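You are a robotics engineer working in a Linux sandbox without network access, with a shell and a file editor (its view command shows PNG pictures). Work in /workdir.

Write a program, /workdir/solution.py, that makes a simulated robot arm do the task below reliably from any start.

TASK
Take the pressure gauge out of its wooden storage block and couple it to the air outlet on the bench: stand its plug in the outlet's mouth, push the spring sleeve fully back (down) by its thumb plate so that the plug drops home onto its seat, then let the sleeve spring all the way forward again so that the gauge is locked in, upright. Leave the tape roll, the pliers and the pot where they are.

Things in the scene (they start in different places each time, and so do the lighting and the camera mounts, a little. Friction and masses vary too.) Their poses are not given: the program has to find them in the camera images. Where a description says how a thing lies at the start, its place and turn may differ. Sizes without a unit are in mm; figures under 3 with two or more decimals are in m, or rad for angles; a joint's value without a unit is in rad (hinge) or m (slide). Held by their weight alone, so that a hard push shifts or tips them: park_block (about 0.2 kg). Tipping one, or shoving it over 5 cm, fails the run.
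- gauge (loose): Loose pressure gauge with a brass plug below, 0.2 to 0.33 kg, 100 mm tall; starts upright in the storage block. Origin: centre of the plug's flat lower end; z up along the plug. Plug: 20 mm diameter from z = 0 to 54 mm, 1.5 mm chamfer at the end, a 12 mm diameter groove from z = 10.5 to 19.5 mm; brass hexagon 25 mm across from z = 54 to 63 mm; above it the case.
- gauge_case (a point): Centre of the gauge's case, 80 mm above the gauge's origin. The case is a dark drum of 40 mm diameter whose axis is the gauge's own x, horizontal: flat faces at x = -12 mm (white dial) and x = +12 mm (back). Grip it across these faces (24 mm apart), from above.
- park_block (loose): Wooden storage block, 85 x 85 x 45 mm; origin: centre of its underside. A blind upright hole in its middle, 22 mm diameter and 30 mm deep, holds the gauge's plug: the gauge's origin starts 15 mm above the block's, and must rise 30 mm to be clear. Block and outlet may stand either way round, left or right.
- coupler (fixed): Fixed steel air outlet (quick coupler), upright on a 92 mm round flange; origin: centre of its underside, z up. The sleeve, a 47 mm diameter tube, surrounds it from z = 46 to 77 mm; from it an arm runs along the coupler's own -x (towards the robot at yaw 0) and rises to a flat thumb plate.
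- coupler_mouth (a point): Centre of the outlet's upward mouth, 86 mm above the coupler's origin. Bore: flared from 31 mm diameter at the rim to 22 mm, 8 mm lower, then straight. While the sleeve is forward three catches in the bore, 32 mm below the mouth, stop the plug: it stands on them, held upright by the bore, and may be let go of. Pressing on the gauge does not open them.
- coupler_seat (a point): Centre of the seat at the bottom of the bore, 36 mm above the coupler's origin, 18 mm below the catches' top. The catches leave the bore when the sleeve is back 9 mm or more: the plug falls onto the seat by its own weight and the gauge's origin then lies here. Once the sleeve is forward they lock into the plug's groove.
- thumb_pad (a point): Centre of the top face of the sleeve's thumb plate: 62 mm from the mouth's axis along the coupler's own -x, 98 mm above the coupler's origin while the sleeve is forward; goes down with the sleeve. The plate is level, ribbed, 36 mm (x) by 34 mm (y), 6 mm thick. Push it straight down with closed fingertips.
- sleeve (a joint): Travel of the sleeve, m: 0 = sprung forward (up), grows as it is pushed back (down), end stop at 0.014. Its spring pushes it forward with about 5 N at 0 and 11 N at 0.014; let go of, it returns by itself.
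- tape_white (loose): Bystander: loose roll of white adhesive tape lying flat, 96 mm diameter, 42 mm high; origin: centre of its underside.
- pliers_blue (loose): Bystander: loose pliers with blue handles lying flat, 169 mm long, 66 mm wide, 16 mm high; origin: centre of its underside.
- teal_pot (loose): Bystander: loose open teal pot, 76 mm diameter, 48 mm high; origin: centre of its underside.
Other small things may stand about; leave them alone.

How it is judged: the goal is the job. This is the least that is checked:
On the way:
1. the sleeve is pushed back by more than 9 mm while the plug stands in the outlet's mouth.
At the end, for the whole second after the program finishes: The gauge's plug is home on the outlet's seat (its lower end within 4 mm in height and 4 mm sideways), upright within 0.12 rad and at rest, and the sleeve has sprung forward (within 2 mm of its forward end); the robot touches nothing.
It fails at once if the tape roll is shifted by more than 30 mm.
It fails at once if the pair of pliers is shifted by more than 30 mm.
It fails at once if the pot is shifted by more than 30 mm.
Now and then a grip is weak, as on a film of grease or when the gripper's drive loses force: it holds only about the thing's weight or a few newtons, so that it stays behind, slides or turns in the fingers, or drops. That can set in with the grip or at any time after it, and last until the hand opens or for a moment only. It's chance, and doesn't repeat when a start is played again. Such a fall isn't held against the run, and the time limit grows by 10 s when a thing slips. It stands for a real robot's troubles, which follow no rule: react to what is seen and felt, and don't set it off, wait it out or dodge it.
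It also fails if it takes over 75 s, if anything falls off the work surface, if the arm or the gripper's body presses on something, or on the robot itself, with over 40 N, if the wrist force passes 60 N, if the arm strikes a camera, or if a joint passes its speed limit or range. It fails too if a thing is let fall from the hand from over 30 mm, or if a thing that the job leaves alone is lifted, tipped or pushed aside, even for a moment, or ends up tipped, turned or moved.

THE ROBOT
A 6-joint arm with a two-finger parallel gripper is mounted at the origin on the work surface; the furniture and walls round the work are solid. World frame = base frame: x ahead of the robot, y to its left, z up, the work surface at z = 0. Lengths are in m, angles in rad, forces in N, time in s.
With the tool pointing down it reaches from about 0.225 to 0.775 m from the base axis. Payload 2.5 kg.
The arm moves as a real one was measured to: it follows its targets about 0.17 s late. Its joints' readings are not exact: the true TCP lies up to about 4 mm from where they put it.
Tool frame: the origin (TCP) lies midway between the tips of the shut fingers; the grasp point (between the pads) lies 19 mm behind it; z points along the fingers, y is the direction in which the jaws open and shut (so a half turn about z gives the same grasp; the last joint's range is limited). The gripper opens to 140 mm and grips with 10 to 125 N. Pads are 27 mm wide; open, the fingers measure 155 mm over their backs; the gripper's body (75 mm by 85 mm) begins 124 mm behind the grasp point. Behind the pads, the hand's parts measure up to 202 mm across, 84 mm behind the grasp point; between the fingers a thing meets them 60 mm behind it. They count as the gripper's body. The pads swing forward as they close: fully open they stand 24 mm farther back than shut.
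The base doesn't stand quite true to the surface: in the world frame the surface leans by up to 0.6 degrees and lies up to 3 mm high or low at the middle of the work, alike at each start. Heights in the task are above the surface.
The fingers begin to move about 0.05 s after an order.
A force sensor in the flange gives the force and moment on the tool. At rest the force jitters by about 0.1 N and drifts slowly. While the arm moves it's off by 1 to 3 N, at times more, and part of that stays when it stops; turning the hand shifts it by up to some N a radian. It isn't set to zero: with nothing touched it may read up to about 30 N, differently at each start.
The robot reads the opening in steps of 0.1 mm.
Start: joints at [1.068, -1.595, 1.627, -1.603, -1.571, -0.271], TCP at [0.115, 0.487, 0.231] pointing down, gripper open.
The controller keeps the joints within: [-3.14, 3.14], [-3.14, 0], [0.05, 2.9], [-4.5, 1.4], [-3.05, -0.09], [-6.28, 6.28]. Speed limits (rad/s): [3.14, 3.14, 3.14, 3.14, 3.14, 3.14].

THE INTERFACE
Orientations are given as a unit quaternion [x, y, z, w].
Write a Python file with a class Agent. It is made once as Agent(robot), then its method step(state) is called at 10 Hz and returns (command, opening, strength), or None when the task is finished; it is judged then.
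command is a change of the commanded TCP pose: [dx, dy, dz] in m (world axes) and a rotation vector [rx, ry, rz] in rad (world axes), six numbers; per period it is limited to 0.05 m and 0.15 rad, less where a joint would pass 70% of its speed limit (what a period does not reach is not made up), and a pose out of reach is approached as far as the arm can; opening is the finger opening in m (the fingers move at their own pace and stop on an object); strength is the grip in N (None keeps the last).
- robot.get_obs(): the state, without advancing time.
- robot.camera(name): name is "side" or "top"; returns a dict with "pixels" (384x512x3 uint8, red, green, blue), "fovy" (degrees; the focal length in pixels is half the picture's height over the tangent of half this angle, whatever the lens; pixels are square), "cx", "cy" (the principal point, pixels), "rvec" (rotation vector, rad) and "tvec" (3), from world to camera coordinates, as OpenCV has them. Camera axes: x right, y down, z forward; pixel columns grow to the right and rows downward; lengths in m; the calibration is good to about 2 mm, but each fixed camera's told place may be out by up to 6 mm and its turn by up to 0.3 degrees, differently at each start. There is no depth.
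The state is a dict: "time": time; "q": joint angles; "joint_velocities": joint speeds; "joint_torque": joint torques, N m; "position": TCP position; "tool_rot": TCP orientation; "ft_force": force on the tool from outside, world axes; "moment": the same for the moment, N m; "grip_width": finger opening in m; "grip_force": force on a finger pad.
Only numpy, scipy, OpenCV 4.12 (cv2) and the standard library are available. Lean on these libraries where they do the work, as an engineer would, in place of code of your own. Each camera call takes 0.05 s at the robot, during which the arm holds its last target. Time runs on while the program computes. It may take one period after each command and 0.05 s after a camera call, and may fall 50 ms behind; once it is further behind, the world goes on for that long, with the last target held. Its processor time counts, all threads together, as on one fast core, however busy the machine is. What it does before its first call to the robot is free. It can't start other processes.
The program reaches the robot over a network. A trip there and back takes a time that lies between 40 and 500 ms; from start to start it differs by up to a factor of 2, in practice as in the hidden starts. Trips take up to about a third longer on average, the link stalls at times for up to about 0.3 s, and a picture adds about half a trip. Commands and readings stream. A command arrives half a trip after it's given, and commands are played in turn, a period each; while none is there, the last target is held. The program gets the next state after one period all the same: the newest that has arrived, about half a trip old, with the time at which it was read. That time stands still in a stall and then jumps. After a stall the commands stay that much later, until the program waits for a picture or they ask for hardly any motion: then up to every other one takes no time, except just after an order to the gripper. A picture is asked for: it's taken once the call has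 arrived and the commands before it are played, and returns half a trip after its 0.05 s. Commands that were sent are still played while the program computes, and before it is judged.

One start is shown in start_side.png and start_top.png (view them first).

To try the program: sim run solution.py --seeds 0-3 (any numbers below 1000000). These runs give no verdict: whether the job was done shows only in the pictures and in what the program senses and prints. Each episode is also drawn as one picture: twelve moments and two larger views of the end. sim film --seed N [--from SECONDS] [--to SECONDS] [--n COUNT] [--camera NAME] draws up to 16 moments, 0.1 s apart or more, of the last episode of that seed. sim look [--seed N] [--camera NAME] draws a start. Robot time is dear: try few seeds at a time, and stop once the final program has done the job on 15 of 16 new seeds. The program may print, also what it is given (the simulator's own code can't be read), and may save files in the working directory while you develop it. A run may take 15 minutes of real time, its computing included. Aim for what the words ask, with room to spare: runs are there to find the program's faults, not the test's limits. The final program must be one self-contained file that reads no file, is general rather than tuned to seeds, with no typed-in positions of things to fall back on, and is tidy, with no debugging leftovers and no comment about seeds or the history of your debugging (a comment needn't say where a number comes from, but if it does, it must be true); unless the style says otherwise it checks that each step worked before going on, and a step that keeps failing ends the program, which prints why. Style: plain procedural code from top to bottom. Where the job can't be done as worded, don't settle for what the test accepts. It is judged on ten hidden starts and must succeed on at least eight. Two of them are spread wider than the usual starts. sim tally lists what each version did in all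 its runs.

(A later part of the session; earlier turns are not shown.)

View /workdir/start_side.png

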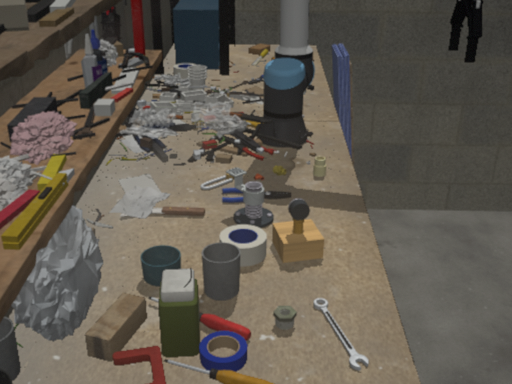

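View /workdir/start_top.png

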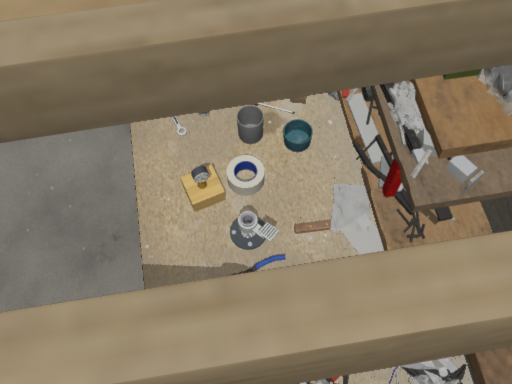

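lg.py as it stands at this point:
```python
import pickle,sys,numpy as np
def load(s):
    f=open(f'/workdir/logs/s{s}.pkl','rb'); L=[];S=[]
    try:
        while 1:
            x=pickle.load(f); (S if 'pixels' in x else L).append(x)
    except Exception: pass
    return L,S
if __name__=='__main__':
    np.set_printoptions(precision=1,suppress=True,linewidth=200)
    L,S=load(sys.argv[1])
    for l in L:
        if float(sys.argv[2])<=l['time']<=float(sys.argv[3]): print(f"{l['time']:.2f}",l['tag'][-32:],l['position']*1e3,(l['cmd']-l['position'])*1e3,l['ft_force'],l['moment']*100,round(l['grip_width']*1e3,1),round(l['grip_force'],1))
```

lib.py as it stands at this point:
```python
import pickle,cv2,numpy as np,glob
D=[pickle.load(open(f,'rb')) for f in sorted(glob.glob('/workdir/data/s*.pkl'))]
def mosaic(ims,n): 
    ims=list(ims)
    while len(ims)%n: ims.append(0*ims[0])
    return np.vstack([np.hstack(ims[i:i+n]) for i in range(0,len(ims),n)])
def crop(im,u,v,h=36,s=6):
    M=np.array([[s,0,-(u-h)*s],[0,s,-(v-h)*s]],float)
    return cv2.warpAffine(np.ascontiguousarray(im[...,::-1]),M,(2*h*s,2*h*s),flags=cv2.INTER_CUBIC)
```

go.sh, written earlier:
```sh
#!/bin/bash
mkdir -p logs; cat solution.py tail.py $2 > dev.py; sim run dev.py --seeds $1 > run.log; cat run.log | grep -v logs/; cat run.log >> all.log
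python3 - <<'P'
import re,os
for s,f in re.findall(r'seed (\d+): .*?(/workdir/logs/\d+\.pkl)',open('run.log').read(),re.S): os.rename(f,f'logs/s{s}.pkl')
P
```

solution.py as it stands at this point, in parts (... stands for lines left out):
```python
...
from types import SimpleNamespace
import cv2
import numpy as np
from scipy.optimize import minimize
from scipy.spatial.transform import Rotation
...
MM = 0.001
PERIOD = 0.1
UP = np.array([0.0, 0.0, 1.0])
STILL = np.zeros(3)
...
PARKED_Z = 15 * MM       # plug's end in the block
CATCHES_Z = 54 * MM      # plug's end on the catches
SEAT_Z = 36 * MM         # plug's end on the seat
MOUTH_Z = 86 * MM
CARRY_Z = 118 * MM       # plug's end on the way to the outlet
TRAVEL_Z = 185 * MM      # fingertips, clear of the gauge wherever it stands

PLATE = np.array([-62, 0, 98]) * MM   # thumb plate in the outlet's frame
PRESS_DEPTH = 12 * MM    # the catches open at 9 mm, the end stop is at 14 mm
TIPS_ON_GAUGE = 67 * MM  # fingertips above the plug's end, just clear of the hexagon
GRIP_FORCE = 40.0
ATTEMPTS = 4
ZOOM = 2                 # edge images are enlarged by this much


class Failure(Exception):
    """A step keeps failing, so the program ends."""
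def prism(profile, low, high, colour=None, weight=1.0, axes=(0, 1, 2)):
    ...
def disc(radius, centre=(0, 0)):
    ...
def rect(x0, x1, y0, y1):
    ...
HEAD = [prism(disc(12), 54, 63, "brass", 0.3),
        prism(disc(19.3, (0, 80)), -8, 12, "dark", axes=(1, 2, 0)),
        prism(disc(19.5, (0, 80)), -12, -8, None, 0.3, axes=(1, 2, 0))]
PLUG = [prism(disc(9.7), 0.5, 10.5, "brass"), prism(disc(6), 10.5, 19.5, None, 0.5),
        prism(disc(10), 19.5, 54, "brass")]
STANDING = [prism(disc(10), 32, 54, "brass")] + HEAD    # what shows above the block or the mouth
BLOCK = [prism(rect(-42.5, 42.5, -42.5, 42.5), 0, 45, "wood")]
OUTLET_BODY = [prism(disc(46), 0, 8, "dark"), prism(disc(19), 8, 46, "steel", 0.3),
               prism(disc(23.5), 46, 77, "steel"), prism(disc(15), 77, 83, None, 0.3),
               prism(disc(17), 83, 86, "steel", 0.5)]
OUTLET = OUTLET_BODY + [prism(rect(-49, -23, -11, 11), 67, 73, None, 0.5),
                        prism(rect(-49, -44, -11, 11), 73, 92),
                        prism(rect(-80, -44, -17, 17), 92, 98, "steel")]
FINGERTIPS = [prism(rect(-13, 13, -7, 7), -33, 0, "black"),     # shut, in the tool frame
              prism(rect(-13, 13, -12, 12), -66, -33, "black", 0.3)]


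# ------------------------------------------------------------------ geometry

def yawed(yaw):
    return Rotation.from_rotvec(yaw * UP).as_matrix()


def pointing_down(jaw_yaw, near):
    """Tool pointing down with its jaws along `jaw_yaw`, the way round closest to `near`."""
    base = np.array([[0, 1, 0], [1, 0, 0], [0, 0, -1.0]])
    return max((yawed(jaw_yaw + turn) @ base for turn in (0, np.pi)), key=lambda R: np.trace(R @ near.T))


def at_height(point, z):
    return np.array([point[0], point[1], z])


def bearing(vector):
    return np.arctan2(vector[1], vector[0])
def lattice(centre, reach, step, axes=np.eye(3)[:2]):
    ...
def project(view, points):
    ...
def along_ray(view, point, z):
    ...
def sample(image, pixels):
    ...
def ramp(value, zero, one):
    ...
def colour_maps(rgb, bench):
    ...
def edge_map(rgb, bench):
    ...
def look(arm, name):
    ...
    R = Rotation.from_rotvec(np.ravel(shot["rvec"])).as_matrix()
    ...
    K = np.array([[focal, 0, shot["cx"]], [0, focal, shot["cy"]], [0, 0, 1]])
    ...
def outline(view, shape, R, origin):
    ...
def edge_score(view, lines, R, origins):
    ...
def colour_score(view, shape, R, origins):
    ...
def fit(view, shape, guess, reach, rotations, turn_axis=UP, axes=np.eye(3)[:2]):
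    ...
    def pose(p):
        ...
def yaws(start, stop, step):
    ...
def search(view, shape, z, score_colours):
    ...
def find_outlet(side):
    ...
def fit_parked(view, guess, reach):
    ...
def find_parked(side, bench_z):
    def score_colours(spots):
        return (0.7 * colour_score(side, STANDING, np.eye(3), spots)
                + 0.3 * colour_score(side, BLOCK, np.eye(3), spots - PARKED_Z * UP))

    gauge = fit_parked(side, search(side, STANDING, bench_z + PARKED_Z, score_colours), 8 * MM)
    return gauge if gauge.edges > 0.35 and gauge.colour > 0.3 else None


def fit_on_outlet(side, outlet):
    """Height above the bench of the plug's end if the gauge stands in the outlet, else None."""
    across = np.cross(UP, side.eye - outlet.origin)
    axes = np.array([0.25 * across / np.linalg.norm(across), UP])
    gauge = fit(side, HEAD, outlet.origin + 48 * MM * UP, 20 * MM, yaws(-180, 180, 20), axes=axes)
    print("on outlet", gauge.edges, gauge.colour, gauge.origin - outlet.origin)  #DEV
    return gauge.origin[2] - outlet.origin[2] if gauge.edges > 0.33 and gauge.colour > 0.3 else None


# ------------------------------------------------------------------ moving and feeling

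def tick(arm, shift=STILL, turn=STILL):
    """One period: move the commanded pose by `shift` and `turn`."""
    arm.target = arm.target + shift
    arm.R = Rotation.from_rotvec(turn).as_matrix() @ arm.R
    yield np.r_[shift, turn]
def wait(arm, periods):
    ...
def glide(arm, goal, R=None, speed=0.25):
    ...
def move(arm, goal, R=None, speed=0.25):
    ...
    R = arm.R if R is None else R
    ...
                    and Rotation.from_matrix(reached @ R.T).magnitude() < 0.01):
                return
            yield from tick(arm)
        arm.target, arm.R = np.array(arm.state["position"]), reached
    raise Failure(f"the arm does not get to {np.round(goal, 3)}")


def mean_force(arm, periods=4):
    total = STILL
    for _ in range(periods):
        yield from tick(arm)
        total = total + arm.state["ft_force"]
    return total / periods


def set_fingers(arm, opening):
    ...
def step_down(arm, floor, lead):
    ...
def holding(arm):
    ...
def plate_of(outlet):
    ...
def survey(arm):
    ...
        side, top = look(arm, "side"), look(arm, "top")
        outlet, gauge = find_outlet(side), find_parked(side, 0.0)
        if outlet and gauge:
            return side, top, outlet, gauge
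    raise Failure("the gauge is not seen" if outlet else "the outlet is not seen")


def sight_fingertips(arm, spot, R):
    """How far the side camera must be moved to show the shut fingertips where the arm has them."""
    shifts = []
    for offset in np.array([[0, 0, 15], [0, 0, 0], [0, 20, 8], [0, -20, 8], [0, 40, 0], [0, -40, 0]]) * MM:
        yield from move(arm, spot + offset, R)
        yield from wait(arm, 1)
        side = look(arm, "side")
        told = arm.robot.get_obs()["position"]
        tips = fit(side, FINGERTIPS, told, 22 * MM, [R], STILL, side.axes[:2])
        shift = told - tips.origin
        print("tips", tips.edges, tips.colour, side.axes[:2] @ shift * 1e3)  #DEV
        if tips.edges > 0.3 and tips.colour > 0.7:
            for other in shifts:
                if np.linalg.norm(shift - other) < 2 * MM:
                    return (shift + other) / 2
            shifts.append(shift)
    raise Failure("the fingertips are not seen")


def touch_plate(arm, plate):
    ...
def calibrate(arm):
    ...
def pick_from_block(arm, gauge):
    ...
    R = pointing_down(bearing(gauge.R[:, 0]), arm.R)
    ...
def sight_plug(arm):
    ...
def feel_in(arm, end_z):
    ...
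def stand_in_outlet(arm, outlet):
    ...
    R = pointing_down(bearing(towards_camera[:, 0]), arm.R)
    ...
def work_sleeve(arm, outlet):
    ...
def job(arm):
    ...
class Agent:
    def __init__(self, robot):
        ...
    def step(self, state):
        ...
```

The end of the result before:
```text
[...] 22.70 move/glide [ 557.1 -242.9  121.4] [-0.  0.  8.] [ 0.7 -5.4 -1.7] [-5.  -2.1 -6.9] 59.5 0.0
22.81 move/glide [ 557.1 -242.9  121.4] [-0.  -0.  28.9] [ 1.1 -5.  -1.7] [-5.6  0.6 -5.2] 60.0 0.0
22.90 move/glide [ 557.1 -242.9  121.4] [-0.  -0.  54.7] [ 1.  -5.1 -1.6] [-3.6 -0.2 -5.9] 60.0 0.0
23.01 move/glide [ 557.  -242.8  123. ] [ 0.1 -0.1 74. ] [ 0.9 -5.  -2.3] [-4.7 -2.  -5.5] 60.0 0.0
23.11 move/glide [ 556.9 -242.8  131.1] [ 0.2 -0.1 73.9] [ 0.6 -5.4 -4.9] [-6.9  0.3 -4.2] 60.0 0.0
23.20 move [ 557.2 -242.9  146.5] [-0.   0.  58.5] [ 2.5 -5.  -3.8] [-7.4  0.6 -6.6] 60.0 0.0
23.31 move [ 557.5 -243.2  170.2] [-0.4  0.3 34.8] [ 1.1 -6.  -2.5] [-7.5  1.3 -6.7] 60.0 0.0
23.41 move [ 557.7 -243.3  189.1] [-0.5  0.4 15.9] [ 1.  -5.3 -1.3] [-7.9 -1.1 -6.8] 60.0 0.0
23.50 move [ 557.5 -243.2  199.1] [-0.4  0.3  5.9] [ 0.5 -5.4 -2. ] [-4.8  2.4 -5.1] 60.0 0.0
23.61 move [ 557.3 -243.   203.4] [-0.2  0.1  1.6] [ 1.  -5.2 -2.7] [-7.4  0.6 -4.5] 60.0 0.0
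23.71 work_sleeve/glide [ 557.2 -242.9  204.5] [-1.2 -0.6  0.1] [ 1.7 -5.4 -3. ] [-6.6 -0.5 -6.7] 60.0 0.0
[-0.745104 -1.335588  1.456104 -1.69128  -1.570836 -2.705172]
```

```bash
cd /workdir; cat > kin.py <<'E'
import numpy as np
from lg import load
from scipy.spatial.transform import Rotation
DH=[(0.1625,0,np.pi/2),(0,-0.425,0),(0,-0.3922,0),(0.1333,0,np.pi/2),(0.0997,0,-np.pi/2),(0.0996,0,0)]
def frames(q):
    T=np.diag([-1.,-1,1,1]); out=[]
    for (d,a,al),t in zip(DH,q):
        c,s,ca,sa=np.cos(t),np.sin(t),np.cos(al),np.sin(al)
        T=T@np.array([[c,-s*ca,s*sa,a*c],[s,c*ca,-c*sa,a*s],[0,sa,ca,d],[0,0,0,1]]); out.append(T)
    return out
if __name__=='__main__':
    np.set_printoptions(precision=4,suppress=True)
    L,S=load(0)
    for l in L[::12]+L[-2:]:
        F=frames(l['q']); T=F[-1]; print(T[:3,:3].T@(l['position']-T[:3,3]), Rotation.from_matrix(T[:3,:3].T@Rotation.from_quat(l['tool_rot']).as_matrix()).as_rotvec())
    for T in F: print(T[:3,3])
E
python3 kin.py; python3 -c "
from lib import *
for n in ('side','top'): cv2.imwrite(f'z_{n}.png',(255*(cv2.resize(D[5 if n=='side' else 4][n]['pixels'][...,::-1],None,fx=3,fy=3,interpolation=cv2.INTER_CUBIC)/255)**.7).astype('uint8'))"; sim look --seed 0 --camera foo
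```

View /workdir/z_side.png

View /workdir/z_top.png

```text
[-0.0006 -0.0003  0.2438] [ 0.      0.     -1.5708]
[-0.0004 -0.0006  0.2438] [ 0.      0.     -1.5708]
[ 0.0002 -0.0007  0.2437] [ 0.     -0.     -1.5708]
[ 0.0002 -0.0007  0.2437] [-0.     -0.     -1.5708]
[ 0.0002 -0.0007  0.2437] [-0.     -0.     -1.5708]
[ 0.0002 -0.0007  0.2437] [-0.     -0.     -1.5708]
[ 0.0002 -0.0007  0.2437] [-0.     -0.     -1.5708]
[ 0.0006 -0.0003  0.2437] [ 0.     -0.     -1.5708]
[ 0.0007 -0.0002  0.2437] [-0.     -0.     -1.5708]
[0.     0.     0.1625]
[ 0.0728 -0.0672  0.5758]
[ 0.359  -0.3312  0.5286]
[ 0.4494 -0.2332  0.5286]
[ 0.5226 -0.3008  0.5286]
[ 0.5226 -0.3008  0.429 ]
refused: cameras: side, top
```

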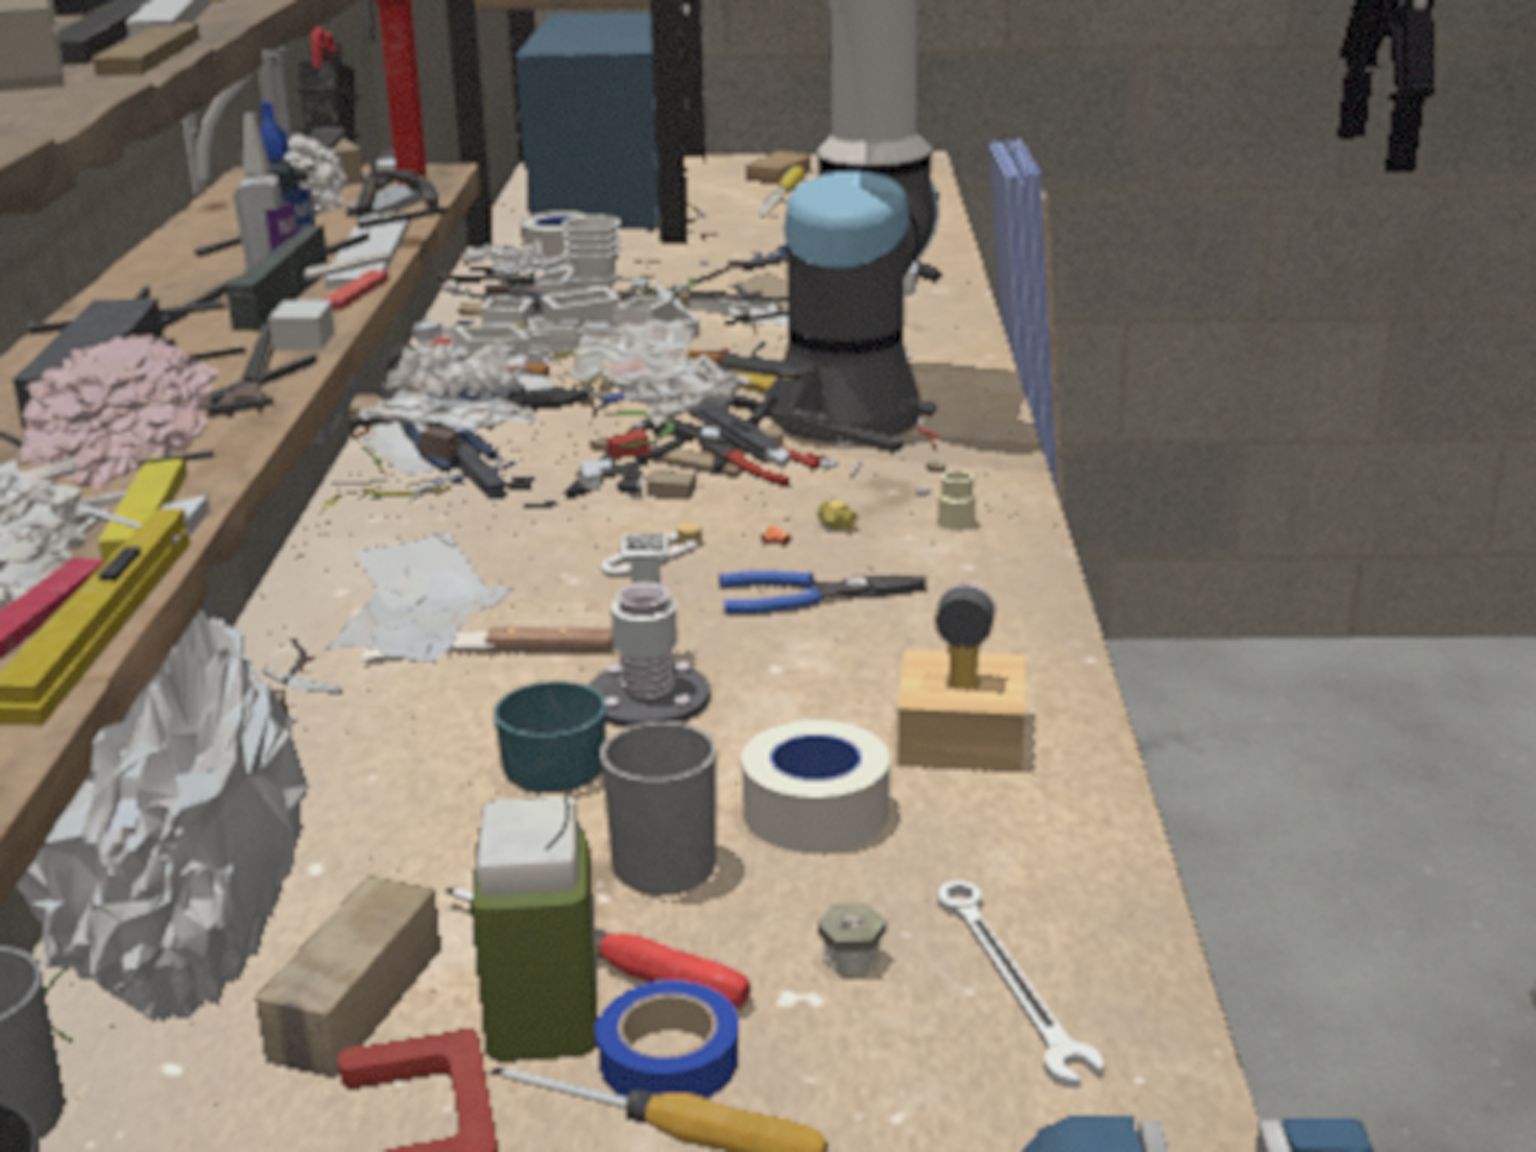

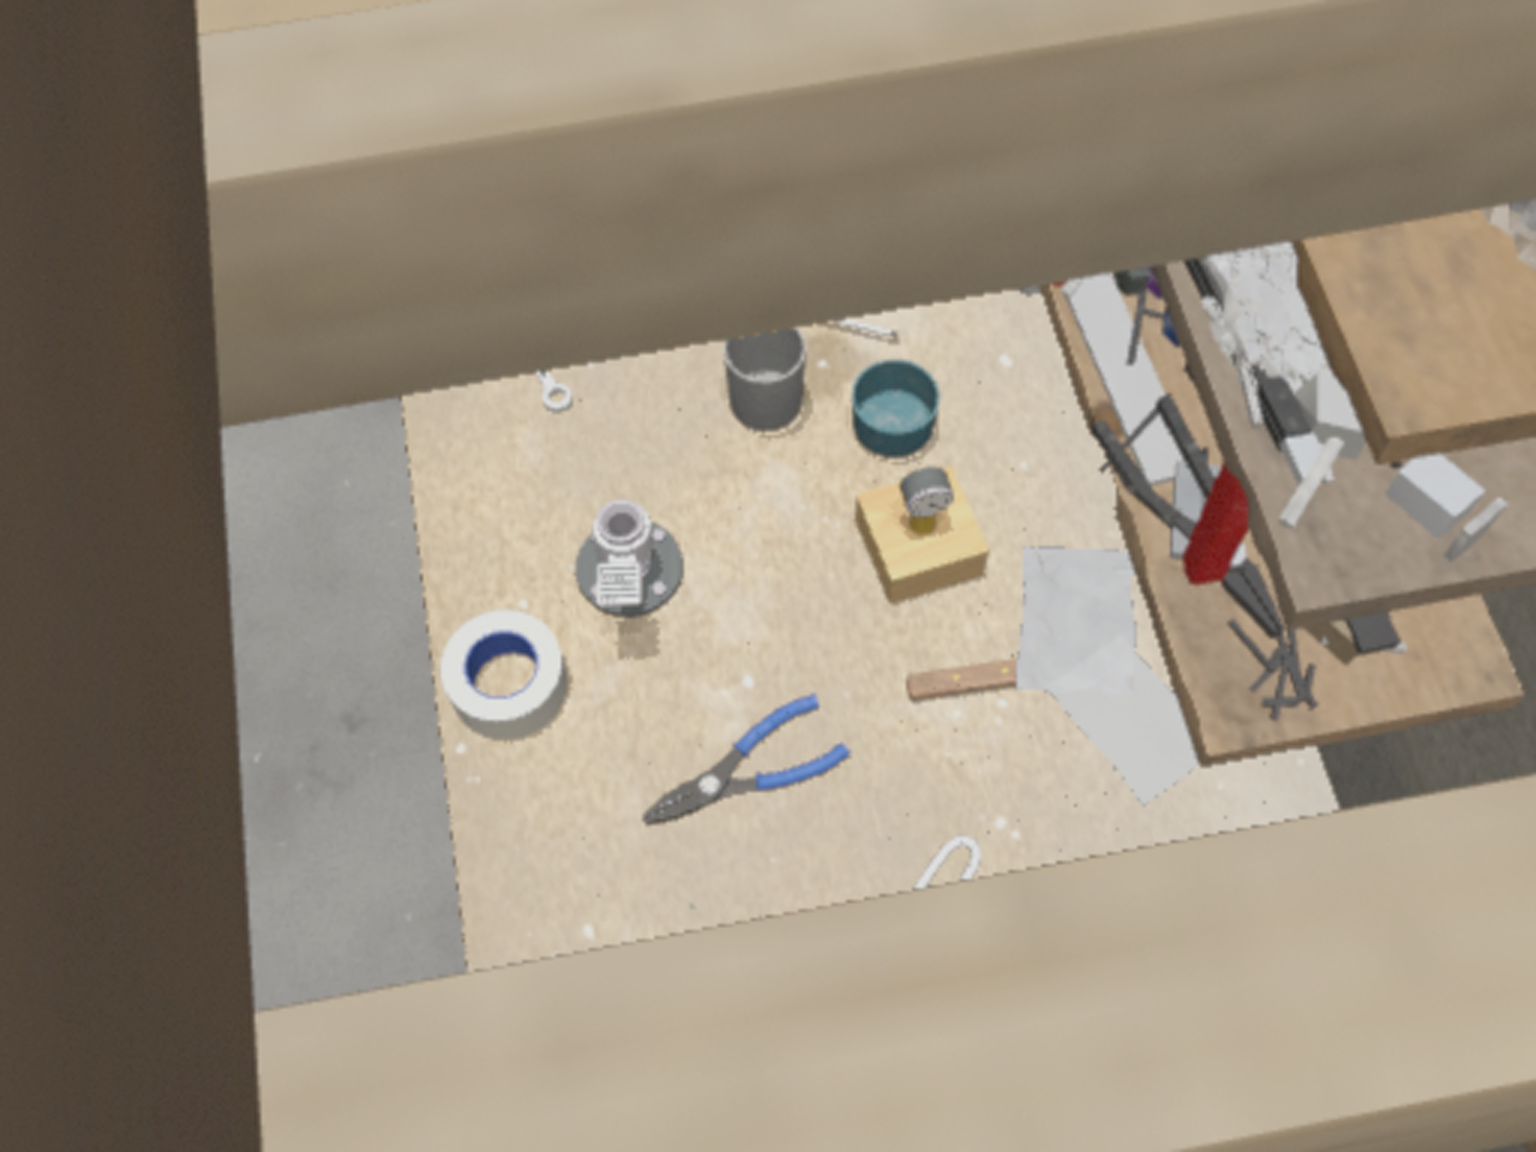

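```bash
cd /workdir; cat > tri.py <<'E'
from lib import *
np.set_printoptions(precision=3,suppress=True)
def ray(c,u,v):
    R=cv2.Rodrigues(c['rvec'])[0]; f=192/np.tan(np.radians(c['fovy']/2))
    return -R.T@c['tvec'], R.T@np.array([((u+.5)/3-.5-c['cx'])/f,((v+.5)/3-.5-c['cy'])/f,1])
s,t=D[5]['side'],D[4]['top']
for name,sl,tl in (('low',[(478,165),(0,830)],[(1205,752),(1045,290),(1520,688)]),('mid',[(318,0),(0,178)],[(1295,607),(1165,265),(1536,562)])):
    e,a=ray(s,*sl[0]); _,b=ray(s,*sl[1]); n=np.cross(a,b)
    for p in tl[:2]:
        o,d=ray(t,*p); P=o+d*((e-o)@n)/(d@n); print(name,P)
    o,d=ray(t,*tl[2]); print('  end',o+d*(P[2]-o[2])/d[2])
o,d=ray(t,1385,438)
for z in (.6,.7,.8): print('upper',o+d*(z-o[2])/d[2])
for p in ((465,970),(405,395),(1338,805)):
    o,d=ray(t,*p); print('bench',o-d*o[2]/d[2])
for p in ((1188,575),(1230,470)):
    o,d=ray(t,*p); print('red',[o+d*(z-o[2])/d[2] for z in (.27,.45)])
res=pickle.load(open('res.pkl','rb'))
for k in 'go':
    a=np.array([r[k][0] for r in res]); print(k,a.min(0),a.max(0),[(i,*np.round(a[i,:2],3)) for i in np.argsort(a[:,1])[:10]])
print(np.sort([np.linalg.norm(r['g'][0][:2]-r['o'][0][:2]) for r in res]))
E
python3 tri.py | sed 's/np.float64//g;s/np.int64//g'; python3 -c "
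from kin import *
np.set_printoptions(precision=3,suppress=True)
L,S=load(0)
for l in L[-3:]: print(l['time'],l['position'],frames(l['q'])[2][:3,3])"
```

```text
low [ 0.186 -0.354  0.338]
low [ 0.508 -0.438  0.345]
  end [ 0.136 -0.536  0.345]
mid [ 0.19  -0.364  0.51 ]
mid [ 0.392 -0.418  0.514]
  end [ 0.156 -0.481  0.514]
upper [ 0.215 -0.402  0.6  ]
upper [ 0.178 -0.337  0.7  ]
upper [ 0.14  -0.272  0.8  ]
bench [0.368 0.096 0.   ]
bench [ 0.872 -0.047  0.   ]
bench [ 0.182 -0.56   0.   ]
red [array([ 0.312, -0.44 ,  0.27 ]), array([ 0.249, -0.356,  0.45 ])]
red [array([ 0.366, -0.509,  0.27 ]), array([ 0.294, -0.412,  0.45 ])]
g [ 0.42  -0.408 -1.241] [ 0.657 -0.041  1.292] [((10), (0.58), (-0.408)), ((4), (0.544), (-0.388)), ((0), (0.532), (-0.361)), ((29), (0.563), (-0.361)), ((30), (0.515), (-0.355)), ((26), (0.599), (-0.312)), ((6), (0.537), (-0.309)), ((34), (0.558), (-0.283)), ((38), (0.533), (-0.26)), ((25), (0.554), (-0.255))]
o [ 0.434 -0.398 -0.503] [ 0.679 -0.036  0.505] [((31), (0.535), (-0.398)), ((7), (0.606), (-0.362)), ((3), (0.55), (-0.355)), ((35), (0.596), (-0.345)), ((24), (0.621), (-0.307)), ((5), (0.509), (-0.302)), ((20), (0.569), (-0.295)), ((13), (0.54), (-0.282)), ((12), (0.624), (-0.27)), ((27), (0.514), (-0.263))]
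[0.125 0.13  0.131 0.134 0.136 0.144 0.146 0.147 0.148 0.15  0.151 0.155
 0.161 0.174 0.176 0.177 0.177 0.179 0.185 0.188 0.192 0.193 0.195 0.203
 0.211 0.212 0.221 0.222 0.224 0.227 0.232 0.233 0.239 0.245 0.26  0.269
 0.275 0.281 0.311 0.347]
9.375 [ 0.516 -0.241  0.185] [ 0.355 -0.283  0.529]
9.45 [ 0.519 -0.264  0.185] [ 0.356 -0.302  0.529]
9.575 [ 0.523 -0.3    0.185] [ 0.359 -0.331  0.529]
```

```bash
cd /workdir; cat > vo.py <<'E'
from lg import load; from lib import mosaic,crop; from solution import *
def mkview(s,shift=None,first=None):
    arm=SimpleNamespace(robot=SimpleNamespace(camera=lambda n:s),camera_shift=s['shift'] if shift is None else shift,bench_colour={})
    return look(arm,s['name'])
def draw(view,shape,R,o,im,u,v,h=36,s=6,col=(0,255,0)):
    p=project(view,outline(view,shape,R,o)[0]@R.T+o)
    for a in (p-[u-h,v-h])*s: cv2.circle(im,(int(round(a[0])),int(round(a[1]))),1,col,-1)
if __name__=='__main__':
  ims=[]
  for sd,o in ((1,[0.5558,-0.2409,-0.0009]),(2,[0.5019,-0.086,-0.0021])):
    L,S=load(sd); o=np.array(o)
    for s in S[5:7]:
        v=mkview(s); u=project(v,o+[0,0,.1]); im=crop(s['pixels'],*u,30,12); im0=im.copy()
        g=fit(v,HEAD,o+.048*UP,.02,yaws(-180,180,20),axes=np.array([[0,.25,0],UP])); print(g.origin-o,g.edges)
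        draw(v,HEAD,g.R,g.origin,im,*u,30,12); draw(v,OUTLET_BODY,np.eye(3),o,im,*u,30,12,(0,0,255)); ims.append(im)
  cv2.imwrite('z.png',mosaic(ims,2))
E
python3 vo.py
```

View /workdir/z.png

```text
[0.        0.0008483 0.0524281] 0.4254620575050195
[0.         0.00071035 0.03019711] 0.36932121640261917
[ 0.         -0.00090027  0.05309822] 0.5779601157159349
[ 0.         -0.00107915  0.03238758] 0.5763610639887385
```

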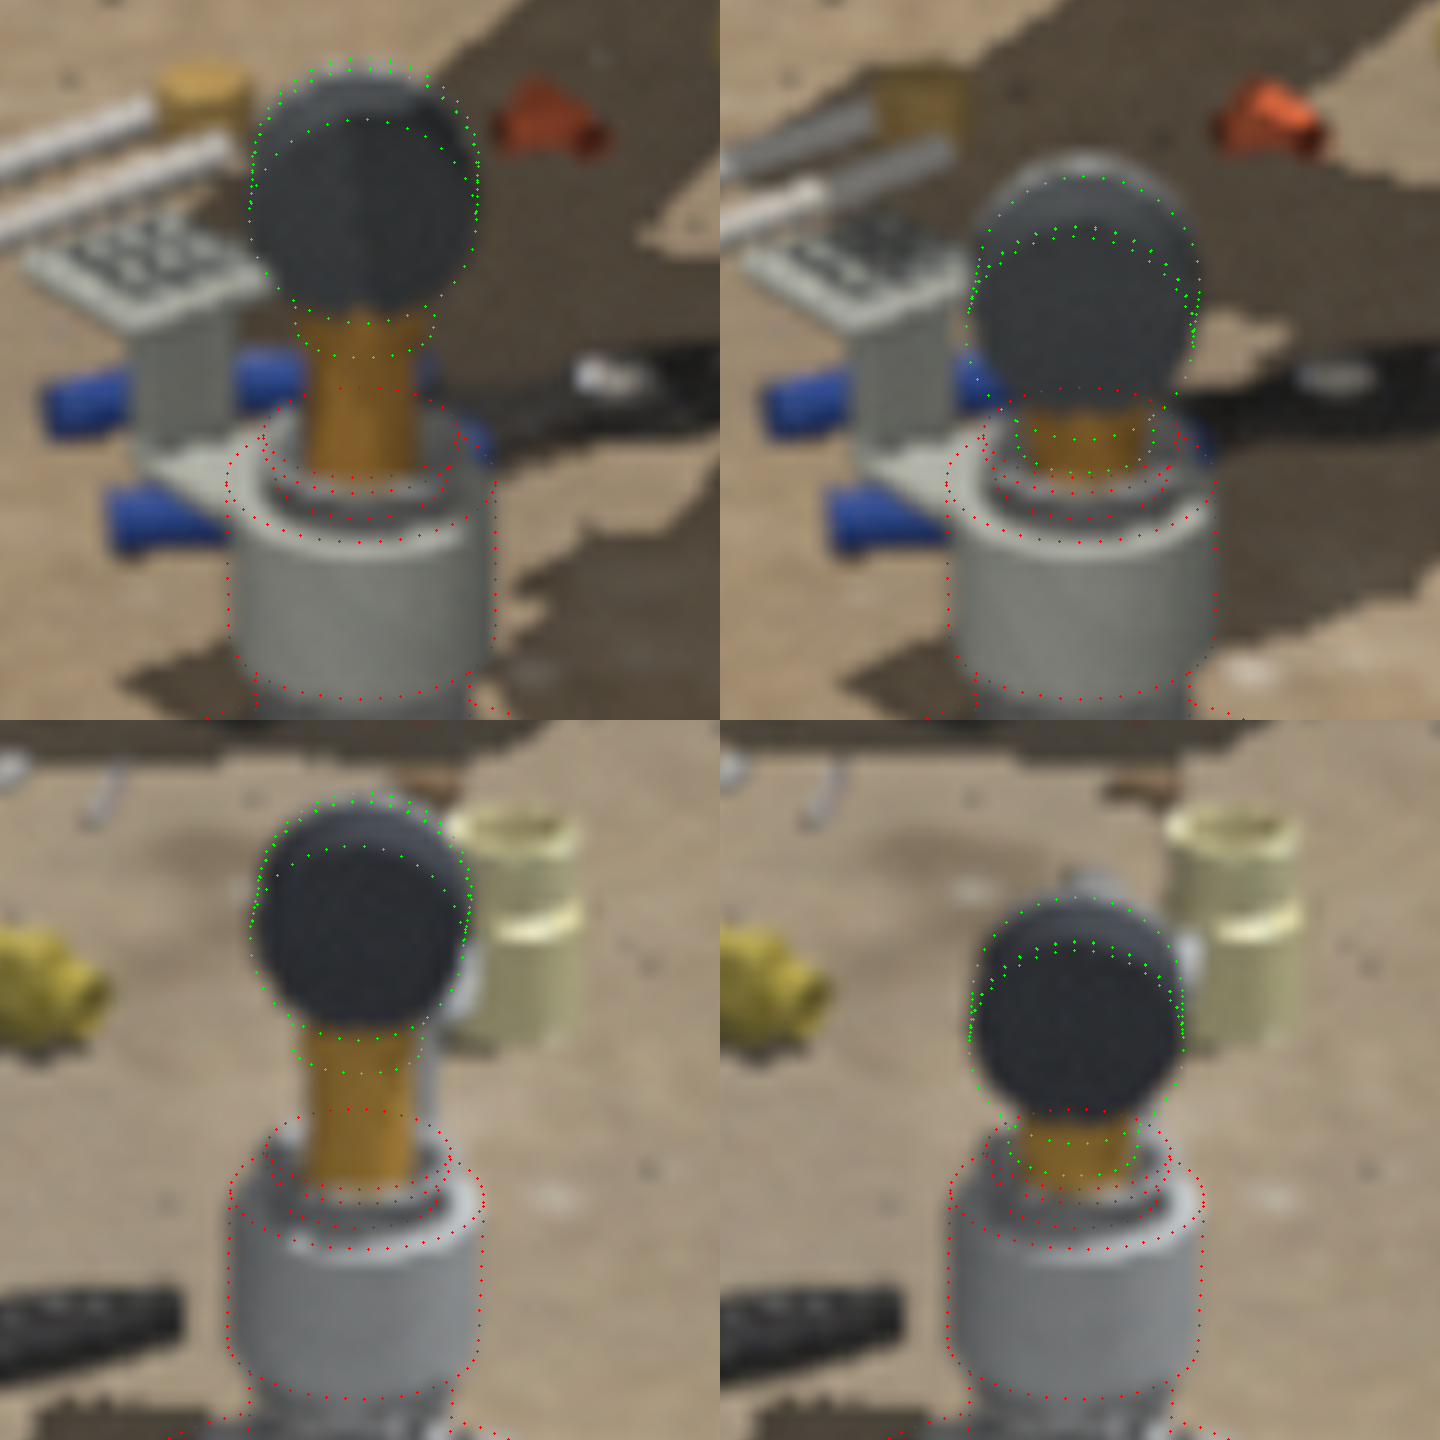

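```bash
cd /workdir; python3 - <<'E'
s=open('solution.py').read()
s=s.replace('''TIPS_ON_GAUGE = 67 * MM  # fingertips above the plug's end, just clear of the hexagon
''','''CASE = np.array([0, 0, 80]) * MM      # centre of the case in the gauge's frame
TIPS_PAST_CASE = 12 * MM  # fingertips beyond the case's centre, just clear of the hexagon
TIP_HALF_SIZE = np.array([13.5, 7]) * MM   # of the shut fingertips, along the tool's x and y
''')
s=s.replace('''ZOOM = 2   ''','''
# The wall shelves, triangulated from the two cameras, overhang the bench on the right.
TO_WALL = np.array([-0.264, -0.9645, 0.0])
SHELF_EDGE = 0.29        # from the base axis along TO_WALL
SHELF_MARGIN = 0.025
LEANS = np.radians([0, 6, 12, 18, 24, 30, 36, 42])   # of the hand, to keep the wrist off the shelves

ZOOM = 2   ''')
a=s.index("def pointing_down"); b=s.index("def at_height")
s=s[:a]+'''def turned(axis, angle):
    return Rotation.from_rotvec(angle * axis).as_matrix()


def tool_frame(jaws, lean_axis, lean, near):
    """Tool pointing down with its jaws along `jaws`, then leant; the way round closest to `near`."""
    ways = [turned(lean_axis, lean) @ np.c_[np.cross(UP, way), way, -UP] for way in (jaws, -jaws)]
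    return max(ways, key=lambda R: np.trace(R @ near.T))


def level(vector):
    return at_height(vector, 0) / np.linalg.norm(vector[:2])


def both_ways(leans):
    return [sign * lean for lean in leans for sign in (1, -1)]


def clearance(tcp, R):
    """Room between the wrist and the shelves with the tool at this pose; negative if out of reach."""
    wrist3 = tcp - 0.3433 * R[:, 2]
    base = bearing(wrist3) - np.arcsin(min(1.0, 0.1333 / np.linalg.norm(wrist3[:2])))
    left = yawed(base)[:, 1]
    link = np.cross(R[:, 2], left)
    if np.linalg.norm(link) < 0.3:      # near the wrist's singularity
        return -1.0
    wrist2 = wrist3 - 0.0997 * link / np.linalg.norm(link)
    wrist1 = wrist2 - 0.1333 * left
    if not 0.2 < np.linalg.norm(wrist1 - 0.1625 * UP) < 0.79:
        return -1.0
    return SHELF_EDGE - 0.07 - max(point @ TO_WALL for point in (wrist1, wrist2, wrist3, tcp - 0.2 * R[:, 2]))


def has_room(tcp, R):
    """Whether the tool can be at this pose, and raised from it to travelling height."""
    return min(clearance(tcp, R), clearance(at_height(tcp, TRAVEL_Z), R)) > SHELF_MARGIN


def frame_with_room(spot, jaws, lean_axis, near):
    """The least leaning tool orientation that has room at `spot`."""
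    for lean in both_ways(LEANS):
        R = tool_frame(jaws, lean_axis, lean, near)
        if has_room(spot, R):
            return R
    raise Failure("there is no room for the wrist above the thumb plate")


'''+s[b:]
s=s.replace('''def yawed(yaw):
    return Rotation.from_rotvec(yaw * UP).as_matrix()


def turned(axis, angle):
    return Rotation.from_rotvec(angle * axis).as_matrix()
''','''def turned(axis, angle):
    return Rotation.from_rotvec(angle * axis).as_matrix()


def yawed(yaw):
    return turned(UP, yaw)
''')
a=s.index("def fit_on_outlet"); b=s.index("# ------------------------------------------------------------------ moving")
s=s[:a]+'''def fit_in_outlet(side, outlet, rotations):
    """The gauge standing in the outlet at any height, or None."""
    axes = np.array([0.25 * np.cross(UP, level(side.eye - outlet.origin)), UP])
    gauge = fit(side, HEAD, outlet.origin + 48 * MM * UP, 20 * MM, rotations, axes=axes)
    print("on outlet", gauge.edges, gauge.colour, gauge.origin - outlet.origin)  #DEV
    return gauge if gauge.edges > 0.28 and gauge.colour > 0.3 else None


'''+s[b:]
s=s.replace('''def mean_force''','''def travel(arm, goal, R, speed=0.25):
    """Glide across the bench. If the direct way has no room, turn the hand away from the shelves."""
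    turn = Rotation.from_matrix(R @ arm.R.T).as_rotvec()
    way = [(arm.target + share * (goal - arm.target), turned(turn, share) @ arm.R) for share in np.linspace(0, 1, 12)]
    flattest = max(arm.R[2, 2], R[2, 2]) + 0.05
    if any(clearance(*pose) < SHELF_MARGIN / 2 or pose[1][2, 2] > flattest for pose in way):
        print("detour")  #DEV
        clear = goal - max(0.0, goal @ TO_WALL) * TO_WALL
        clear = at_height(level(clear) * 0.5, max(goal[2], arm.target[2]))
        yield from glide(arm, clear, straightened(arm.R), speed)
        yield from glide(arm, clear, straightened(R), speed)
    yield from glide(arm, goal, R, speed)


def mean_force''')
s=s.replace('''def level(''','''def straightened(R):
    """The same tool orientation without its lean."""
    return Rotation.align_vectors([-UP], [R[:, 2]])[0].as_matrix() @ R


def level(''')
a=s.index("def sight_fingertips")
s=s[:a]+'''def sight_fingertips(arm, spot):
    """How far the side camera must be moved to show the shut fingertips where the arm has them."""
    shifts = []
    for offset in np.array([[0, 0, 15], [0, 0, 0], [0, 20, 8], [0, 40, 20], [0, 60, 8], [0, 0, 40]]) * MM:
        yield from move(arm, spot + offset)
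        yield from wait(arm, 1)
        side = look(arm, "side")
        told = arm.robot.get_obs()["position"]
        tips = fit(side, FINGERTIPS, told, 22 * MM, [arm.R], STILL, side.axes[:2])
        shift = told - tips.origin
        print("tips", tips.edges, tips.colour, side.axes[:2] @ shift * 1e3)  #DEV
        if tips.edges > 0.3 and tips.colour > 0.7:
            for other in shifts:
                if np.linalg.norm(shift - other) < 2 * MM:
                    return (shift + other) / 2
            shifts.append(shift)
    raise Failure("the fingertips are not seen")


def lowest_tip(R):
    """From the TCP to the middle of the shut fingertips' lowest edge."""
    return -R[:, :2] @ (TIP_HALF_SIZE * np.sign(np.round(R[2, :2], 2)))


def touch_plate(arm, plate, doubt):
    """Lower the fingertips onto the thumb plate, expected within `doubt` of its given height.

    Returns the TCP's height at the touch and the force reading in free air.
    """
    aim = plate - lowest_tip(arm.R)
    start, floor = aim[2] + doubt, aim[2] - doubt - 2 * MM
    for _ in range(ATTEMPTS):
        yield from move(arm, at_height(aim, start), speed=0.15)
        free = yield from mean_force(arm)
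        last_free, first_touch, felt = start, None, 0
        for _ in range(80):
            yield from tick(arm, step_down(arm, floor, 3.5 * MM))
            z = arm.state["position"][2]
            if arm.state["ft_force"][2] - free[2] < 2.0:
                last_free, felt = z, 0
            else:
                first_touch, felt = (first_touch if felt else z), felt + 1
            if felt == 3 or z < floor + 0.5 * MM:
                break
        print("touch", last_free - aim[2], first_touch and first_touch - aim[2], felt)  #DEV
        if felt == 3:
            if last_free - first_touch < 1.6 * MM:
                return (last_free + first_touch) / 2 + 0.3 * MM, free
            start = last_free + 4 * MM      # the readings had a gap
    raise Failure("the thumb plate is not felt")


def calibrate(arm):
    """Find the outlet and the gauge in the arm's own coordinates."""
    arm.opening = 0.0
    side, top, outlet, gauge = survey(arm)
    outlet.to_camera = to_camera = level(side.eye - outlet.origin)
    R = frame_with_room(plate_of(outlet), to_camera, to_camera, arm.R)
    yield from travel(arm, at_height(plate_of(outlet), TRAVEL_Z), R, 0.3)
    shift = yield from sight_fingertips(arm, plate_of(outlet) + 22 * MM * UP - lowest_tip(R))
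    arm.camera_shift["side"] = shift
    side.eye = side.eye + shift

    # Where things lie along the camera's rays depends on the height of the bench.
    half_way = 50 * MM * UP
    outlet_middle, gauge_middle = outlet.origin + half_way + shift, gauge.origin + half_way + shift
    outlet.origin = along_ray(side, outlet_middle, half_way[2]) - half_way
    touch_z, _ = yield from touch_plate(arm, plate_of(outlet), 9 * MM)
    yield from glide(arm, at_height(arm.target, TRAVEL_Z))
    bench_z = touch_z + lowest_tip(R)[2] - PLATE[2]
    outlet.origin = along_ray(side, outlet_middle, bench_z + half_way[2]) - half_way
    gauge.origin = along_ray(side, gauge_middle, bench_z + PARKED_Z + half_way[2]) - half_way

    # The rafters may hide either thing from the top camera; use what it does show.
    outlet_above = fit(top, OUTLET, outlet.origin, 20 * MM, [outlet.R])
    if outlet_above.edges > 0.33:
        arm.camera_shift["top"] = outlet.origin - outlet_above.origin
        top.eye = top.eye + arm.camera_shift["top"]
    gauge_above = fit_parked(top, gauge.origin, 20 * MM)
    print("cal", np.degrees(np.arccos(-R[2, 2])), outlet.origin, gauge.origin, "top", outlet_above.edges, arm.camera_shift["top"], gauge_above.edges, gauge_above.origin - gauge.origin)  #DEV
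    if gauge_above.edges > 0.48:
        gauge.R = gauge_above.R
        if outlet_above.edges > 0.33:
            gauge.origin = gauge_above.origin
    return outlet, gauge


def parked_grasps(gauge, near):
    """Grasps of the standing gauge, best first: across the case's faces, else across its rim."""
    for jaws, width in ((gauge.R[:, 0], 24 * MM), (gauge.R[:, 1], 40 * MM)):
        for lean in both_ways(LEANS):
            R = tool_frame(jaws, jaws, lean, near)
            yield gauge.origin + CASE + TIPS_PAST_CASE * R[:, 2], R, width


def plan(gauge, grasps, outlet):
    """The first grasp that has room both at the gauge and at the outlet.

    At the outlet the jaws point at the side camera, which then sees any slip in the plane of the pads.
    """
    for tcp, R, width in grasps:
        if not has_room(tcp, R):
            continue
        R_held, tcp_held = gauge.R.T @ R, gauge.R.T @ (tcp - gauge.origin)
        yaw = bearing(outlet.to_camera) - bearing(R_held[:, 1])
        for R_gauge in sorted((yawed(yaw), yawed(yaw + np.pi)), key=lambda Q: -np.trace(Q @ gauge.R.T)):
            if has_room(outlet.origin + CATCHES_Z * UP + R_gauge @ tcp_held, R_gauge @ R_held):
                return SimpleNamespace(tcp=tcp, R=R, width=width, R_outlet=R_gauge @ R_held, hang=-R_gauge @ tcp_held)
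    raise Failure("there is no room to grip the gauge")


def pick_up(arm, grasp):
    """Grip the case and lift the gauge clear. Tells whether it came along."""
    print("grasp", np.degrees(np.arccos(-grasp.R[2, 2])), grasp.width)  #DEV
    opening = grasp.width + 40 * MM
    arm.opening = opening
    yield from travel(arm, at_height(grasp.tcp, TRAVEL_Z), grasp.R)
    yield from move(arm, grasp.tcp, speed=0.15)
    for gap in np.arange(28, -4, -6) * MM:      # gently, so that the block is not rocked
        arm.opening = grasp.width + gap
        yield from tick(arm)
    yield from set_fingers(arm, 0.0)
    print("grip", arm.state["grip_width"], arm.state["grip_force"])  #DEV
    if abs(arm.state["grip_width"] - grasp.width) > 5 * MM:
        yield from set_fingers(arm, opening)
        return False
    yield from glide(arm, at_height(grasp.tcp, CARRY_Z - grasp.hang[2]), speed=0.12)
    return holding(arm)


def sight_plug(arm, hang):
    """Pose of the held gauge, expected at `hang` from the TCP. It can slip only in the plane of the pads."""
    side = look(arm, "side")
    jaws = level(arm.R[:, 1])
    tilts = [turned(jaws, tilt) for tilt in np.arange(-0.3, 0.31, 0.06)]
    plug = fit(side, PLUG, arm.target + hang - 8 * MM * UP, 26 * MM, tilts, jaws, np.array([np.cross(UP, jaws), UP]))
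    print("plug", plug.edges, plug.colour, (plug.origin - arm.target - hang) * 1e3, plug.R[:, 2])  #DEV
    return plug if plug.edges > 0.25 and plug.colour > 0.4 else None


def feel_in(arm, end_z):
    """Lower the hand to `end_z`, giving way sideways. Returns how far short it was stopped."""
    free = yield from mean_force(arm)
    blocked = 0
    for _ in range(120):
        position, force = arm.state["position"], arm.state["ft_force"] - free
        left = position[2] - end_z
        sideways = np.linalg.norm(force[:2])
        shift = STILL
        if sideways > 1.0:
            give = at_height(position - arm.target + 0.2 * MM * force * (1 - 0.7 / sideways), 0)
            shift = 0.7 * np.clip(give, -1 * MM, 1 * MM)
        if force[2] < 4.0 and sideways < 5.0:
            in_straight_bore = 7 * MM < left < 19 * MM
            shift = shift + step_down(arm, end_z, (5 if in_straight_bore else 2.2) * MM)
            blocked = 0
        else:
            blocked += 1
        if left < 0.6 * MM or blocked > (12 if left > 5 * MM else 1) or not holding(arm):
            break
        yield from tick(arm, shift)
    return left


def stand_in_outlet(arm, outlet, grasp):
    """Carry the gauge over, stand it on the catches and let go. Returns early if it slips away."""
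    mouth = outlet.origin + MOUTH_Z * UP
    hang = grasp.hang
    above = at_height(mouth, CARRY_Z) - hang
    yield from travel(arm, above, grasp.R_outlet, 0.2)
    for nudge in np.array([[0, 0, 0], [0, 0, 0], [7, 0, 0], [-7, 0, 0], [0, 6, 0], [0, -6, 0]]) * MM:
        yield from move(arm, above, speed=0.08)
        if not holding(arm):
            return
        plug = sight_plug(arm, hang)
        if plug is None:
            above = above + 10 * MM * UP
            continue
        righting = np.eye(3)
        if plug.R[2, 2] < np.cos(0.03):
            righting = Rotation.align_vectors([UP], [plug.R[:, 2]])[0].as_matrix()
        hang = righting @ (plug.origin - arm.target)
        aim = mouth + yawed(bearing(outlet.to_camera)) @ nudge - hang
        above = aim + 25 * MM * UP
        yield from move(arm, aim + 4 * MM * UP, righting @ arm.R, 0.08)
        left = yield from feel_in(arm, aim[2] - (MOUTH_Z - CATCHES_Z))
        print("in", left, (arm.state["position"] - aim) * 1e3)  #DEV
        if left < 12 * MM or not holding(arm):
            yield from set_fingers(arm, grasp.width + 36 * MM)
            return
        yield from glide(arm, at_height(arm.target, above[2]), speed=0.05)
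    raise Failure("the plug does not go into the outlet")


def work_sleeve(arm, outlet):
    """Push the thumb plate down and let it back up. Tells whether the sleeve followed all the way."""
    plate = plate_of(outlet)
    R = frame_with_room(plate, outlet.R[:, 1], outlet.R[:, 0], arm.R)
    arm.opening = 0.0
    yield from travel(arm, at_height(plate - lowest_tip(R), TRAVEL_Z), R)
    touch_z, free = yield from touch_plate(arm, plate, 5 * MM)
    floor = touch_z - PRESS_DEPTH
    for _ in range(40):
        if arm.state["position"][2] < floor + 0.9 * MM or arm.state["ft_force"][2] - free[2] > 18:
            break
        yield from tick(arm, step_down(arm, floor, 3 * MM))
    yield from wait(arm, 6)         # the plug falls
    print("press", touch_z - arm.state["position"][2], arm.state["ft_force"] - free)  #DEV
    yield from move(arm, at_height(arm.target, touch_z - 1.5 * MM), speed=0.03)
    following = yield from mean_force(arm)
    yield from move(arm, at_height(arm.target, touch_z + 5 * MM), speed=0.05)
    free = yield from mean_force(arm, 3)
    print("follow", following - free)  #DEV
    yield from move(arm, at_height(arm.target, TRAVEL_Z + 0.02))
    return following[2] - free[2] > 1.5


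def job(arm):
    outlet, gauge = yield from calibrate(arm)
    grasps = parked_grasps(gauge, arm.R)
    for _ in range(ATTEMPTS):
        grasp = plan(gauge, grasps, outlet)
        if (yield from pick_up(arm, grasp)):
            yield from stand_in_outlet(arm, outlet, grasp)
        yield from move(arm, at_height(arm.target, TRAVEL_Z + 0.02))
        side = look(arm, "side")
        standing = fit_in_outlet(side, outlet, yaws(-180, 180, 20))
        if standing:
            break
        print("The gauge is not in the outlet: looking for it.")
        gauge = find_parked(side, outlet.origin[2])
        if gauge is None:
            raise Failure("the gauge is lost")
        grasps = parked_grasps(gauge, arm.R)
    else:
        raise Failure("the gauge could not be stood in the outlet")

    for _ in range(ATTEMPTS):
        sleeve_forward = yield from work_sleeve(arm, outlet)
        gauge = fit_in_outlet(look(arm, "side"), outlet, [standing.R])
        if sleeve_forward and gauge and gauge.origin[2] - outlet.origin[2] < SEAT_Z + 4 * MM:
            print("The gauge is on its seat and the sleeve is forward.")
            return
    raise Failure("the gauge is not seen on its seat" if sleeve_forward else "the sleeve does not spring forward")


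'''+s[s.index("class Agent"):]
open('solution.py','w').write(s)
E
cat > tp.py <<'E'
from solution import *; import pickle
res=pickle.load(open('res.pkl','rb')); eye=np.array([1.66,-.485,.67]); R0=Rotation.from_quat([.7841,.6206,0,0]).as_matrix()
lean=lambda R:round(np.degrees(np.arccos(-R[2,2])))
for i,r in enumerate(res):
    g,o=[SimpleNamespace(R=yawed(r[k][0][2]),origin=np.r_[r[k][0][:2],z]) for k,z in (('g',.015),('o',0))]
    o.to_camera=level(eye-o.origin)
    R=frame_with_room(plate_of(o),o.to_camera,o.to_camera,R0); p=plan(g,parked_grasps(g,R),o); R2=frame_with_room(plate_of(o),o.R[:,1],o.R[:,0],p.R_outlet)
    arm=SimpleNamespace(target=np.array([.115,.487,.231]),R=R0); m=1
    for goal,Q in ((plate_of(o),R),(p.tcp,p.R),(o.origin-p.hang,p.R_outlet),(plate_of(o),R2)):
        for c in travel(arm,at_height(goal,.185),Q): m=min(m,clearance(arm.target,arm.R))
    print(i,lean(R),lean(p.R),p.width,lean(R2),round(m,3))
E
python3 tp.py | tr '\n' ';'; time ./go.sh 0,10,31,14
```

```text
0 0 30 0.024 0 0.037;1 6 0 0.024 6 0.037;2 0 0 0.024 0 0.079;3 18 18 0.024 24 0.027;4 0 24 0.024 0 0.035;5 6 12 0.024 6 0.026;6 0 12 0.024 0 0.04;7 18 18 0.024 18 0.038;8 0 0 0.024 0 0.063;9 6 0 0.024 6 0.035;10 0 30 0.024 0 0.043;11 0 0 0.024 0 0.074;12 0 0 0.024 0 0.032;13 6 6 0.024 6 0.038;14 6 0 0.024 6 0.045;15 0 0 0.024 0 0.05;16 0 0 0.024 0 0.05;17 0 0 0.024 0 0.068;18 0 0 0.024 0 0.072;19 0 0 0.024 0 0.053;20 12 6 0.024 12 0.032;21 0 0 0.024 0 0.065;22 0 0 0.024 0 0.04;23 0 0 0.024 0 0.083;24 12 6 0.024 12 0.03;25 0 0 0.024 0 0.034;26 0 12 0.024 0 0.044;27 0 6 0.024 0 0.027;28 0 0 0.024 0 0.075;29 0 24 0.024 0 0.034;30 0 18 0.024 0 0.031;31 30 24 0.024 30 0.025;32 0 0 0.024 0 0.067;33 0 0 0.024 0 0.057;34 0 6 0.024 0 0.035;35 24 18 0.024 24 0.027;36 0 0 0.024 0 0.083;37 6 0 0.024 6 0.034;38 0 0 0.024 0 0.028;39 0 0 0.024 0 0.061;seed 0: ran (34.01 s, 0.46 s of it while the program computed)
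  peaks (forces smoothed over 0.04 s; joint_speed as a share of its limit): {'wrist_N': 8.89, 'joint_speed': 0.55}
  printed:
    [4.2] tips 0.5989 0.9707 [1.1775 2.3417]
    [5.1] tips 0.6286 0.9561 [1.1563 2.196 ]
    [7.9] touch -0.0007 -0.0015 3
    [8.4] cal 0.0 [ 0.5524 -0.1382 -0.0008] [ 0.5348 -0.3609  0.0142] top 0.5562 [-0.0046  0.0053  0.    ] 0.6051 [-0.0054  0.0009  0.    ]
    [8.4] grasp 24.0 0.024
    [11.9] grip 0.0224 39.9945
    [14.6] plug 0.4076 0.9813 [-0.8508 -2.6867 -2.058 ] [0.0001 0.0002 1.    ]
    [20.9] in 0.0005 [ -0.5011   0.2201 -31.4678]
    [22.1] on outlet 0.562 0.5889 [0.0002 0.0005 0.0523]
    [26.9] touch 0.0 -0.0008 3
    [29.3] press 0.0115 [-2.1473  1.484   7.9532]
    [31.3] follow [-1.607   0.8715  4.0683]
    [32.4] on outlet 0.629 0.5969 [0.0001 0.0003 0.0337]
    [32.4] The gauge is on its seat and the sleeve is forward.
seed 10: ran (10.74 s, 0.47 s of it while the program computed)
  peaks (forces smoothed over 0.04 s; joint_speed as a share of its limit): {'wrist_N': 1.5, 'joint_speed': 0.34}
  printed:
    [4.2] tips 0.5977 0.0001 [-1.3476  3.4027]
    [5.2] tips 0.612 0.0 [-1.4556  3.6933]
    [6.2] tips 0.6335 0.0013 [-1.1132  3.4904]
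    [7.1] tips 0.6053 0.014 [-1.3763  3.8057]
    [8.1] tips 0.5787 0.0146 [-1.369   3.7716]
    [9.2] tips 0.5658 0.0019 [-1.2829  2.9793]
    [9.2] Giving up: the fingertips are not seen.
seed 31: ran (29.42 s, 0.57 s of it while the program computed)
  peaks (forces smoothed over 0.04 s; joint_speed as a share of its limit): {'wrist_N': 5.39, 'joint_speed': 0.43}
  printed:
    [5.1] tips 0.4861 0.9793 [7.8617 4.961 ]
    [6.3] tips 0.5485 0.9751 [8.5333 4.9866]
    [10.0] touch -0.0011 -0.0018 3
    [10.5] cal 30.0 [ 0.5441 -0.3909 -0.0011] [ 0.507  -0.1135  0.0139] top 0.4279 [-0.0065  0.0011  0.    ] 0.1407 [ 0.0209 -0.0116  0.    ]
    [10.5] grasp 24.0 0.024
    [14.3] grip 0.0224 39.9648
    [18.9] plug 0.5064 0.9685 [-0.4034 -4.7285 -2.4365] [-0.0008 -0.0091  1.    ]
    [26.0] in 0.0 [ -0.3087   0.7398 -31.9619]
    [27.5] on outlet 0.5792 0.1657 [0.     0.0005 0.0538]
    [27.5] The gauge is not in the outlet: looking for it.
    [27.5] Giving up: the gauge is lost.
seed 14: ran (21.74 s, 0.51 s of it while the program computed)
  peaks (forces smoothed over 0.04 s; joint_speed as a share of its limit): {'wrist_N': 1.5, 'joint_speed': 0.42}
  printed:
    [4.7] tips 0.5892 0.9575 [ 9.2546 -3.1991]
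    [5.7] tips 0.63 0.9521 [ 9.2605 -3.9684]
    [9.4] touch -0.0106 None 0
    [12.9] touch -0.0105 None 0
    [16.5] touch -0.0106 None 0
    [20.3] touch -0.0107 None 0
    [20.3] Giving up: the thumb plate is not felt.
seed 0 drawn, picture: /workdir/pics/film_51_0.png
seed 10 drawn, picture: /workdir/pics/film_51_10.png
seed 14 drawn, picture: /workdir/pics/film_51_14.png
seed 31 drawn, picture: /workdir/pics/film_51_31.png
4 run

real	1m14.377s
user	0m0.057s
sys	0m0.030s
```

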